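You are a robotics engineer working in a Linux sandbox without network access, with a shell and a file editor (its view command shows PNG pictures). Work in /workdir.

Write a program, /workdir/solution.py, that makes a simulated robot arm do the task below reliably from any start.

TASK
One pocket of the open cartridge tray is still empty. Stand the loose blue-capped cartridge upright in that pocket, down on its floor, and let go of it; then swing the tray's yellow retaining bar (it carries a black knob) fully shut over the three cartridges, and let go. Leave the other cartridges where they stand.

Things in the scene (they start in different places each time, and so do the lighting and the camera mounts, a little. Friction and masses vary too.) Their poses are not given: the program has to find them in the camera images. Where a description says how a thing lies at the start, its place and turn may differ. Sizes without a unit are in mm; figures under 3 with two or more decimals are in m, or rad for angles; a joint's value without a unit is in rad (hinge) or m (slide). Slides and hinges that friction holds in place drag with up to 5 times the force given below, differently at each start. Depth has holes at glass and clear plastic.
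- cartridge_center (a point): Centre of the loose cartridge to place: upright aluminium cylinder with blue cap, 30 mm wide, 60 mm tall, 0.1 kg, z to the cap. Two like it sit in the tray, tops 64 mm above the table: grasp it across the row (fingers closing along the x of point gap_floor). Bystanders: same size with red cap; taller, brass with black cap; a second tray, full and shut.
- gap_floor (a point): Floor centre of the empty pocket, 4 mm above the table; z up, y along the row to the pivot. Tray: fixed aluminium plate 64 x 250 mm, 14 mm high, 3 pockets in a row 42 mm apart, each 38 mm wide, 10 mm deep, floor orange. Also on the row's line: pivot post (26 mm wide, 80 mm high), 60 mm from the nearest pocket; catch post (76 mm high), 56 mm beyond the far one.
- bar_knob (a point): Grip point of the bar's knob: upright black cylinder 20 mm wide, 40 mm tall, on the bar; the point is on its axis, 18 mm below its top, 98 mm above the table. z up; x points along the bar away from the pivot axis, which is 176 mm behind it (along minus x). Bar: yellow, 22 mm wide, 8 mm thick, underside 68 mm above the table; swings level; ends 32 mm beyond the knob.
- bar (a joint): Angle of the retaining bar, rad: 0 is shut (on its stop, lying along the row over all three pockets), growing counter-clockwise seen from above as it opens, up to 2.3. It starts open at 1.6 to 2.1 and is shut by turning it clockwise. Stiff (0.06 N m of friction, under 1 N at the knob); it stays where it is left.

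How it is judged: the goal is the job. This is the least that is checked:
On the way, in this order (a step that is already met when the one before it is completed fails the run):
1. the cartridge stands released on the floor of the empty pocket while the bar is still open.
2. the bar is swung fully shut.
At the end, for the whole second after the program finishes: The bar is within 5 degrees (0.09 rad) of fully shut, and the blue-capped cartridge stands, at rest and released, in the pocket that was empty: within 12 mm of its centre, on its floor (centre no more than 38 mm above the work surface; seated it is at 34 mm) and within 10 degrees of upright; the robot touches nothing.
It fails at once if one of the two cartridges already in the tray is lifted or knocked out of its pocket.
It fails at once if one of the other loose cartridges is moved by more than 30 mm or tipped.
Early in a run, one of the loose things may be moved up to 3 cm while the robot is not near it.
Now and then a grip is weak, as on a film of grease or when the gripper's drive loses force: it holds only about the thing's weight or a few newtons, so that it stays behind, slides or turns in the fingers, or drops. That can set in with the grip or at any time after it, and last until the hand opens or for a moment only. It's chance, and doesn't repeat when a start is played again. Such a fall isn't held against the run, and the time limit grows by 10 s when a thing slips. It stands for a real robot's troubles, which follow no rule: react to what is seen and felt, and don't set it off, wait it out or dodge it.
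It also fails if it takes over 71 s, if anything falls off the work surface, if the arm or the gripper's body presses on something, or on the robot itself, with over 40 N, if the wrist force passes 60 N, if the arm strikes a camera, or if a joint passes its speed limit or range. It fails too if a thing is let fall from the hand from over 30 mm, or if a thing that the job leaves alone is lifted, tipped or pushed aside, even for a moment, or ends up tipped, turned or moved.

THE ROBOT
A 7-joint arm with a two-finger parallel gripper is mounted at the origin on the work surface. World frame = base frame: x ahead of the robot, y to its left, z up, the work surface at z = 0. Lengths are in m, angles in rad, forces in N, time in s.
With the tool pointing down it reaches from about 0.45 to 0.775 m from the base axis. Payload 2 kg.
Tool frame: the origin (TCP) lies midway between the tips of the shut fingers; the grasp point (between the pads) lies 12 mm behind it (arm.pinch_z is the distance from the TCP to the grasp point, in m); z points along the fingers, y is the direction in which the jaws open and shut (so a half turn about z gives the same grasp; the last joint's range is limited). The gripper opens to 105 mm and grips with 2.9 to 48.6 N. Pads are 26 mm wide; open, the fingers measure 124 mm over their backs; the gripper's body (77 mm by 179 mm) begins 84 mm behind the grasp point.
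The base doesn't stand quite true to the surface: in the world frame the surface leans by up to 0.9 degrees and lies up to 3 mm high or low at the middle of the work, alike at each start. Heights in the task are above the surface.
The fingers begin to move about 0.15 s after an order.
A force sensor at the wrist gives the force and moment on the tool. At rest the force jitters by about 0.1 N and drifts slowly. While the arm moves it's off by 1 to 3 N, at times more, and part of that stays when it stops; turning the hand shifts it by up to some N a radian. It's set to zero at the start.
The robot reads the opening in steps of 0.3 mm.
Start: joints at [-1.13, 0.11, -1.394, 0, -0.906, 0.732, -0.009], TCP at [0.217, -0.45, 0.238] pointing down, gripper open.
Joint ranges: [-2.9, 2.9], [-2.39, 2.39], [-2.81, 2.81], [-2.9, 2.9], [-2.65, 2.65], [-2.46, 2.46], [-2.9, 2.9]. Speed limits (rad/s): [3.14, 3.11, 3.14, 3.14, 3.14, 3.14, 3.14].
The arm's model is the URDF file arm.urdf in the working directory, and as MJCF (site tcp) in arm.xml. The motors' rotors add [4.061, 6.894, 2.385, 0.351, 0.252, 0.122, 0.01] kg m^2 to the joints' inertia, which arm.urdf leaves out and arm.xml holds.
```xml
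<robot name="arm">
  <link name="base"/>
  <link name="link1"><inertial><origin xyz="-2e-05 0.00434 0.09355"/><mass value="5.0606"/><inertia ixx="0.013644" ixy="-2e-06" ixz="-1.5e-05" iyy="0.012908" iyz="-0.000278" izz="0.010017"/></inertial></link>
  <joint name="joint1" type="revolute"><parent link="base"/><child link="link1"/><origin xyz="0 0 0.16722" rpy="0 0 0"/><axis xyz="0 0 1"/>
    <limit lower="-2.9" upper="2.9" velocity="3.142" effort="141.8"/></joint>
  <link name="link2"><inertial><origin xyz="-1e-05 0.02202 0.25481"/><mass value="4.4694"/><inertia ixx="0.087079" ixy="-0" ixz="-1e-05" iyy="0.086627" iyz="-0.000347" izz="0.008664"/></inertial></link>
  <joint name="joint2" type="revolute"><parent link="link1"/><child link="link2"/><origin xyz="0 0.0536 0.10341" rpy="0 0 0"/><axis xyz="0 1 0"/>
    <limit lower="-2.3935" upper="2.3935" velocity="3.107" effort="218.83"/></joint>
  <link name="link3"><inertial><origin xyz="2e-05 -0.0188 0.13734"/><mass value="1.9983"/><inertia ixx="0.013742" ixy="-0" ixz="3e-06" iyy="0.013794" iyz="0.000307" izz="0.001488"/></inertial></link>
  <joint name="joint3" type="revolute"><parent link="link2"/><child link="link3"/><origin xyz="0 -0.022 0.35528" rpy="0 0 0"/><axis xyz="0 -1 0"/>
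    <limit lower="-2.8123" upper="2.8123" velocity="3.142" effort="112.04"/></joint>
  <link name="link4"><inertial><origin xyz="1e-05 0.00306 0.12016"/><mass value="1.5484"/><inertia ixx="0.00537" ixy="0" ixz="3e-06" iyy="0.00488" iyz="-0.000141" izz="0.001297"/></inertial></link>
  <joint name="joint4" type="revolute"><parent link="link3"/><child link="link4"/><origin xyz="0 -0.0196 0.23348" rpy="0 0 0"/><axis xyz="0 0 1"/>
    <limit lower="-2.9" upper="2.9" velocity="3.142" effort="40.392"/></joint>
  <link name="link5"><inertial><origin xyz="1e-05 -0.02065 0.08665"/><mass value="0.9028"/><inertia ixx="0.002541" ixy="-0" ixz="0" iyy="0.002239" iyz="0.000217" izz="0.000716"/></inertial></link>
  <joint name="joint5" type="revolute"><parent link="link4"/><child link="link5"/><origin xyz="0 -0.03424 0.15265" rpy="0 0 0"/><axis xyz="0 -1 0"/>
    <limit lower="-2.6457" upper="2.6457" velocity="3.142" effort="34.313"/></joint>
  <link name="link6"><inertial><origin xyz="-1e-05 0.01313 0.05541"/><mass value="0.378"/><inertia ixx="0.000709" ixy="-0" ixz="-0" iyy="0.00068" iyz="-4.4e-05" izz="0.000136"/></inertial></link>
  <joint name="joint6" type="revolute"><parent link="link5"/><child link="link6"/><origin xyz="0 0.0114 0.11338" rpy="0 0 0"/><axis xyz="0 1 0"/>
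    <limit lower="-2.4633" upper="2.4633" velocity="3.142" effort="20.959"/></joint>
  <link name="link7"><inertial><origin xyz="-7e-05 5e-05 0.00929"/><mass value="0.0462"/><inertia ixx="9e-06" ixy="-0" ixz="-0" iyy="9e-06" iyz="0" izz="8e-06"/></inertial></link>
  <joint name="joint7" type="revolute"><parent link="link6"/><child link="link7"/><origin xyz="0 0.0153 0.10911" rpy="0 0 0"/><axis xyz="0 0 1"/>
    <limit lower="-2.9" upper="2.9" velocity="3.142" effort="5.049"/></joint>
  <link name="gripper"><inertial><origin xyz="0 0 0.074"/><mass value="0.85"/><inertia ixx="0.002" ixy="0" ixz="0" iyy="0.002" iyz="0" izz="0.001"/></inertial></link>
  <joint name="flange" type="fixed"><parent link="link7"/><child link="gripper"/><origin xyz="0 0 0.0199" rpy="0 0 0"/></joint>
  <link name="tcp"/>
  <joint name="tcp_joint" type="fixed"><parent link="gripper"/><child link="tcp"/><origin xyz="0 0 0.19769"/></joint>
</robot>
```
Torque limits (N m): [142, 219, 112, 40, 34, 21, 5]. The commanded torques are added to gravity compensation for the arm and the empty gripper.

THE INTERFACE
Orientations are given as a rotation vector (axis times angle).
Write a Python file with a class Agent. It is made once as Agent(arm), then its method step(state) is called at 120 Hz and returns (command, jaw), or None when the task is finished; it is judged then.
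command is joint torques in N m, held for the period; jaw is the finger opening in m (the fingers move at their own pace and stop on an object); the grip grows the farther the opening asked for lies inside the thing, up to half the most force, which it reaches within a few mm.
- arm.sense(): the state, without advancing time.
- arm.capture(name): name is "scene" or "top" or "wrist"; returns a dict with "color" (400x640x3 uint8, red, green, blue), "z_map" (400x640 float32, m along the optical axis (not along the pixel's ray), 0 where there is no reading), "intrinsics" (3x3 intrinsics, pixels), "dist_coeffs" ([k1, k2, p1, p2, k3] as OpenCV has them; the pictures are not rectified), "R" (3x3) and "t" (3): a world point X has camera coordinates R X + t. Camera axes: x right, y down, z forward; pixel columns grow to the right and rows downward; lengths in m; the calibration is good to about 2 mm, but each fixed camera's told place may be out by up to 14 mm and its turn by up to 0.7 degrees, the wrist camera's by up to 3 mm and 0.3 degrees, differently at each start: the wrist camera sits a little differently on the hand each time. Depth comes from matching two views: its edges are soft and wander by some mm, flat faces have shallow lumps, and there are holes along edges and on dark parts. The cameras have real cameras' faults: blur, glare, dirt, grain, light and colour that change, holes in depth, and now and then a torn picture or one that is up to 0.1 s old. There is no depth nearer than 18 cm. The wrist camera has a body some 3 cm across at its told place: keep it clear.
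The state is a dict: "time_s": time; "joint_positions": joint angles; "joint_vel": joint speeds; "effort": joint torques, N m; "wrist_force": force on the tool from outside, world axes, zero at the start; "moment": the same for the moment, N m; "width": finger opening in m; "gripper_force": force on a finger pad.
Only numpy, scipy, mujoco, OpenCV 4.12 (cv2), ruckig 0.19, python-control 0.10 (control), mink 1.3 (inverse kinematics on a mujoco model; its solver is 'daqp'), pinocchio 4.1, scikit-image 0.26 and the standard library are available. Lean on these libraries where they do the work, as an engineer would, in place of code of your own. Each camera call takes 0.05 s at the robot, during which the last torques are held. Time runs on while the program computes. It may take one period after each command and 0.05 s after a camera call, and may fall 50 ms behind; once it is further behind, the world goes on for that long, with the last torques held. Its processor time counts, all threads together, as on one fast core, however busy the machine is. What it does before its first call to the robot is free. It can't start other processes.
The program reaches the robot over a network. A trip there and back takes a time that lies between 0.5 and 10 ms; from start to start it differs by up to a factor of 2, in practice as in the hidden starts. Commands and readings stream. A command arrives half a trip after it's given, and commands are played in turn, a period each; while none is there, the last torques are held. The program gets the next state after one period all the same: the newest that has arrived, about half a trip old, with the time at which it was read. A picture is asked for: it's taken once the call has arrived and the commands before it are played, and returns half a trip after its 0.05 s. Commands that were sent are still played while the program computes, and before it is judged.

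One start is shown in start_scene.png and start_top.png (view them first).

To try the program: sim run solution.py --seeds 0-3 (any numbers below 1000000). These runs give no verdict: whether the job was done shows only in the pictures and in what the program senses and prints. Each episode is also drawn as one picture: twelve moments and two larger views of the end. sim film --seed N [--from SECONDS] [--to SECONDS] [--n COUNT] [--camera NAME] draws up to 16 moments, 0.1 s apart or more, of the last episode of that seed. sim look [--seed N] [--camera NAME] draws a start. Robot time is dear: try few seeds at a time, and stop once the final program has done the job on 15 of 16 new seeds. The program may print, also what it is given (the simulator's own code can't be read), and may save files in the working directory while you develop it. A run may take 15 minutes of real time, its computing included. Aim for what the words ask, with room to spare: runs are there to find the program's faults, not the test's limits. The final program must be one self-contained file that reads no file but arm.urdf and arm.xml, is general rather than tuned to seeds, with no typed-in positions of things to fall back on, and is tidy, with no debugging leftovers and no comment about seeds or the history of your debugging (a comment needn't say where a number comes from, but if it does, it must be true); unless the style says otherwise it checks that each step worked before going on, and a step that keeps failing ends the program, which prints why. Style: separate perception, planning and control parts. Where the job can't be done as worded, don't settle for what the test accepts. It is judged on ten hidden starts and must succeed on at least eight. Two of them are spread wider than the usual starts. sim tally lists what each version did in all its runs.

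```bash
cd /workdir; ls -la; cat arm.xml; sim --help; sim run --help; nproc
```

View /workdir/start_scene.png

View /workdir/start_top.png

```text
total 828
drwxr-xr-x  3 agent agent   4096 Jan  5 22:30 .
drwxr-xr-x 23 root  root    4096 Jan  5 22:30 ..
-rw-r--r--  1 agent agent   3462 Jan  1  1970 arm.urdf
-rw-r--r--  1 agent agent   2399 Jan  1  1970 arm.xml
drwxr-xr-x  2 agent agent   4096 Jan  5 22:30 pics
-rw-r--r--  1 agent agent 573954 Jan  1  1970 start_scene.png
-rw-r--r--  1 agent agent 249175 Jan  1  1970 start_top.png
<mujoco model="arm">
  <compiler angle="radian" eulerseq="XYZ"/>
  <worldbody>
    <body name="link1" pos="0 0 0.16722" euler="0 0 0">
      <joint name="joint1" axis="0 0 1" range="-2.9 2.9" armature="4.06"/>
      <inertial pos="-2e-05 0.00434 0.09355" mass="5.0606" fullinertia="0.013644 0.012908 0.010017 -2e-06 -1.5e-05 -0.000278"/>
      <body name="link2" pos="0 0.0536 0.10341" euler="0 0 0">
        <joint name="joint2" axis="0 1 0" range="-2.3935 2.3935" armature="6.89"/>
        <inertial pos="-1e-05 0.02202 0.25481" mass="4.4694" fullinertia="0.087079 0.086627 0.008664 -0 -1e-05 -0.000347"/>
        <body name="link3" pos="0 -0.022 0.35528" euler="0 0 0">
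          <joint name="joint3" axis="0 -1 0" range="-2.8123 2.8123" armature="2.38"/>
          <inertial pos="2e-05 -0.0188 0.13734" mass="1.9983" fullinertia="0.013742 0.013794 0.001488 -0 3e-06 0.000307"/>
          <body name="link4" pos="0 -0.0196 0.23348" euler="0 0 0">
            <joint name="joint4" axis="0 0 1" range="-2.9 2.9" armature="0.351"/>
            <inertial pos="1e-05 0.00306 0.12016" mass="1.5484" fullinertia="0.00537 0.00488 0.001297 0 3e-06 -0.000141"/>
            <body name="link5" pos="0 -0.03424 0.15265" euler="0 0 0">
              <joint name="joint5" axis="0 -1 0" range="-2.6457 2.6457" armature="0.252"/>
              <inertial pos="1e-05 -0.02065 0.08665" mass="0.9028" fullinertia="0.002541 0.002239 0.000716 -0 0 0.000217"/>
              <body name="link6" pos="0 0.0114 0.11338" euler="0 0 0">
                <joint name="joint6" axis="0 1 0" range="-2.4633 2.4633" armature="0.122"/>
                <inertial pos="-1e-05 0.01313 0.05541" mass="0.378" fullinertia="0.000709 0.00068 0.000136 -0 -0 -4.4e-05"/>
                <body name="link7" pos="0 0.0153 0.10911" euler="0 0 0">
                  <joint name="joint7" axis="0 0 1" range="-2.9 2.9" armature="0.00959"/>
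                  <inertial pos="-7e-05 5e-05 0.00929" mass="0.0462" fullinertia="9e-06 9e-06 8e-06 -0 -0 0"/>
                  <body name="gripper" pos="0 0 0.0199" euler="0 0 0">
                    <inertial pos="0 0 0.074" mass="0.85" diaginertia="0.002 0.002 0.001"/>
                    <site name="tcp" pos="0 0 0.19769"/>
                  </body>
                </body>
              </body>
            </body>
          </body>
        </body>
      </body>
    </body>
  </worldbody>
</mujoco>usage: sim [-h] {run,look,film,tally} ...

positional arguments:
  {run,look,film,tally}

options:
  -h, --help            show this help message and exit
usage: sim run [-h] [--seeds SEEDS] [--film] program

positional arguments:
  program

options:
  -h, --help     show this help message and exit
  --seeds SEEDS
  --film
4
```

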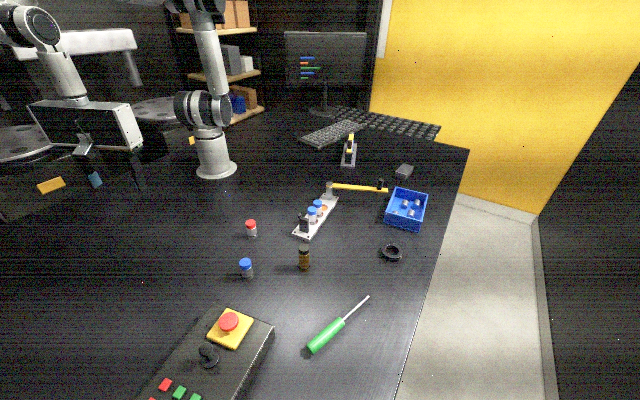

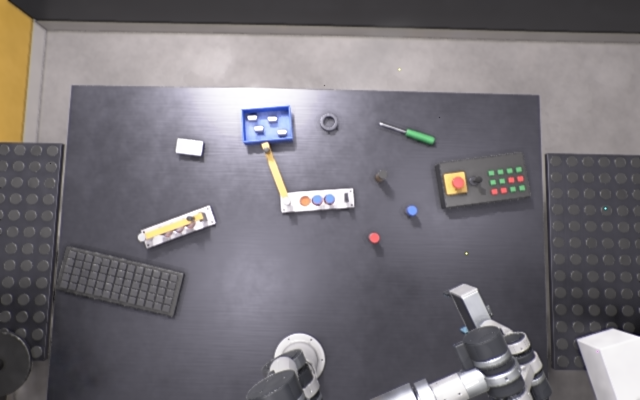

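```bash
cd /workdir; sim look --help; sim film --help; for s in 1 2 3 4 5 6; do sim look --seed $s --camera top; done; sim look --seed 1 --camera wrist; ls pics; sim tally
```

```text
usage: sim look [-h] [--seed SEED] [--camera CAMERA]

options:
  -h, --help       show this help message and exit
  --seed SEED
  --camera CAMERA
usage: sim film [-h] [--seed SEED] [--from START] [--to STOP] [--n N]
                [--camera CAMERA]

options:
  -h, --help       show this help message and exit
  --seed SEED
  --from START
  --to STOP
  --n N
  --camera CAMERA
picture: /workdir/pics/look_1.png
picture: /workdir/pics/look_2.png
picture: /workdir/pics/look_3.png
picture: /workdir/pics/look_4.png
picture: /workdir/pics/look_5.png
picture: /workdir/pics/look_6.png
picture: /workdir/pics/look_7.png
look_1.png
look_2.png
look_3.png
look_4.png
look_5.png
look_6.png
look_7.png
no runs yet
```

```bash
cd /workdir; python3 -c "
import cv2,numpy as np
I=[cv2.imread(f'pics/look_{i}.png') for i in range(1,7)]
print(I[0].shape)
cv2.imwrite('pics/m.png',np.vstack([np.hstack(I[i:i+2]) for i in (0,2,4)]))"
```

View /workdir/pics/m.png

View /workdir/pics/look_7.png

```text
(400, 640, 3)
```

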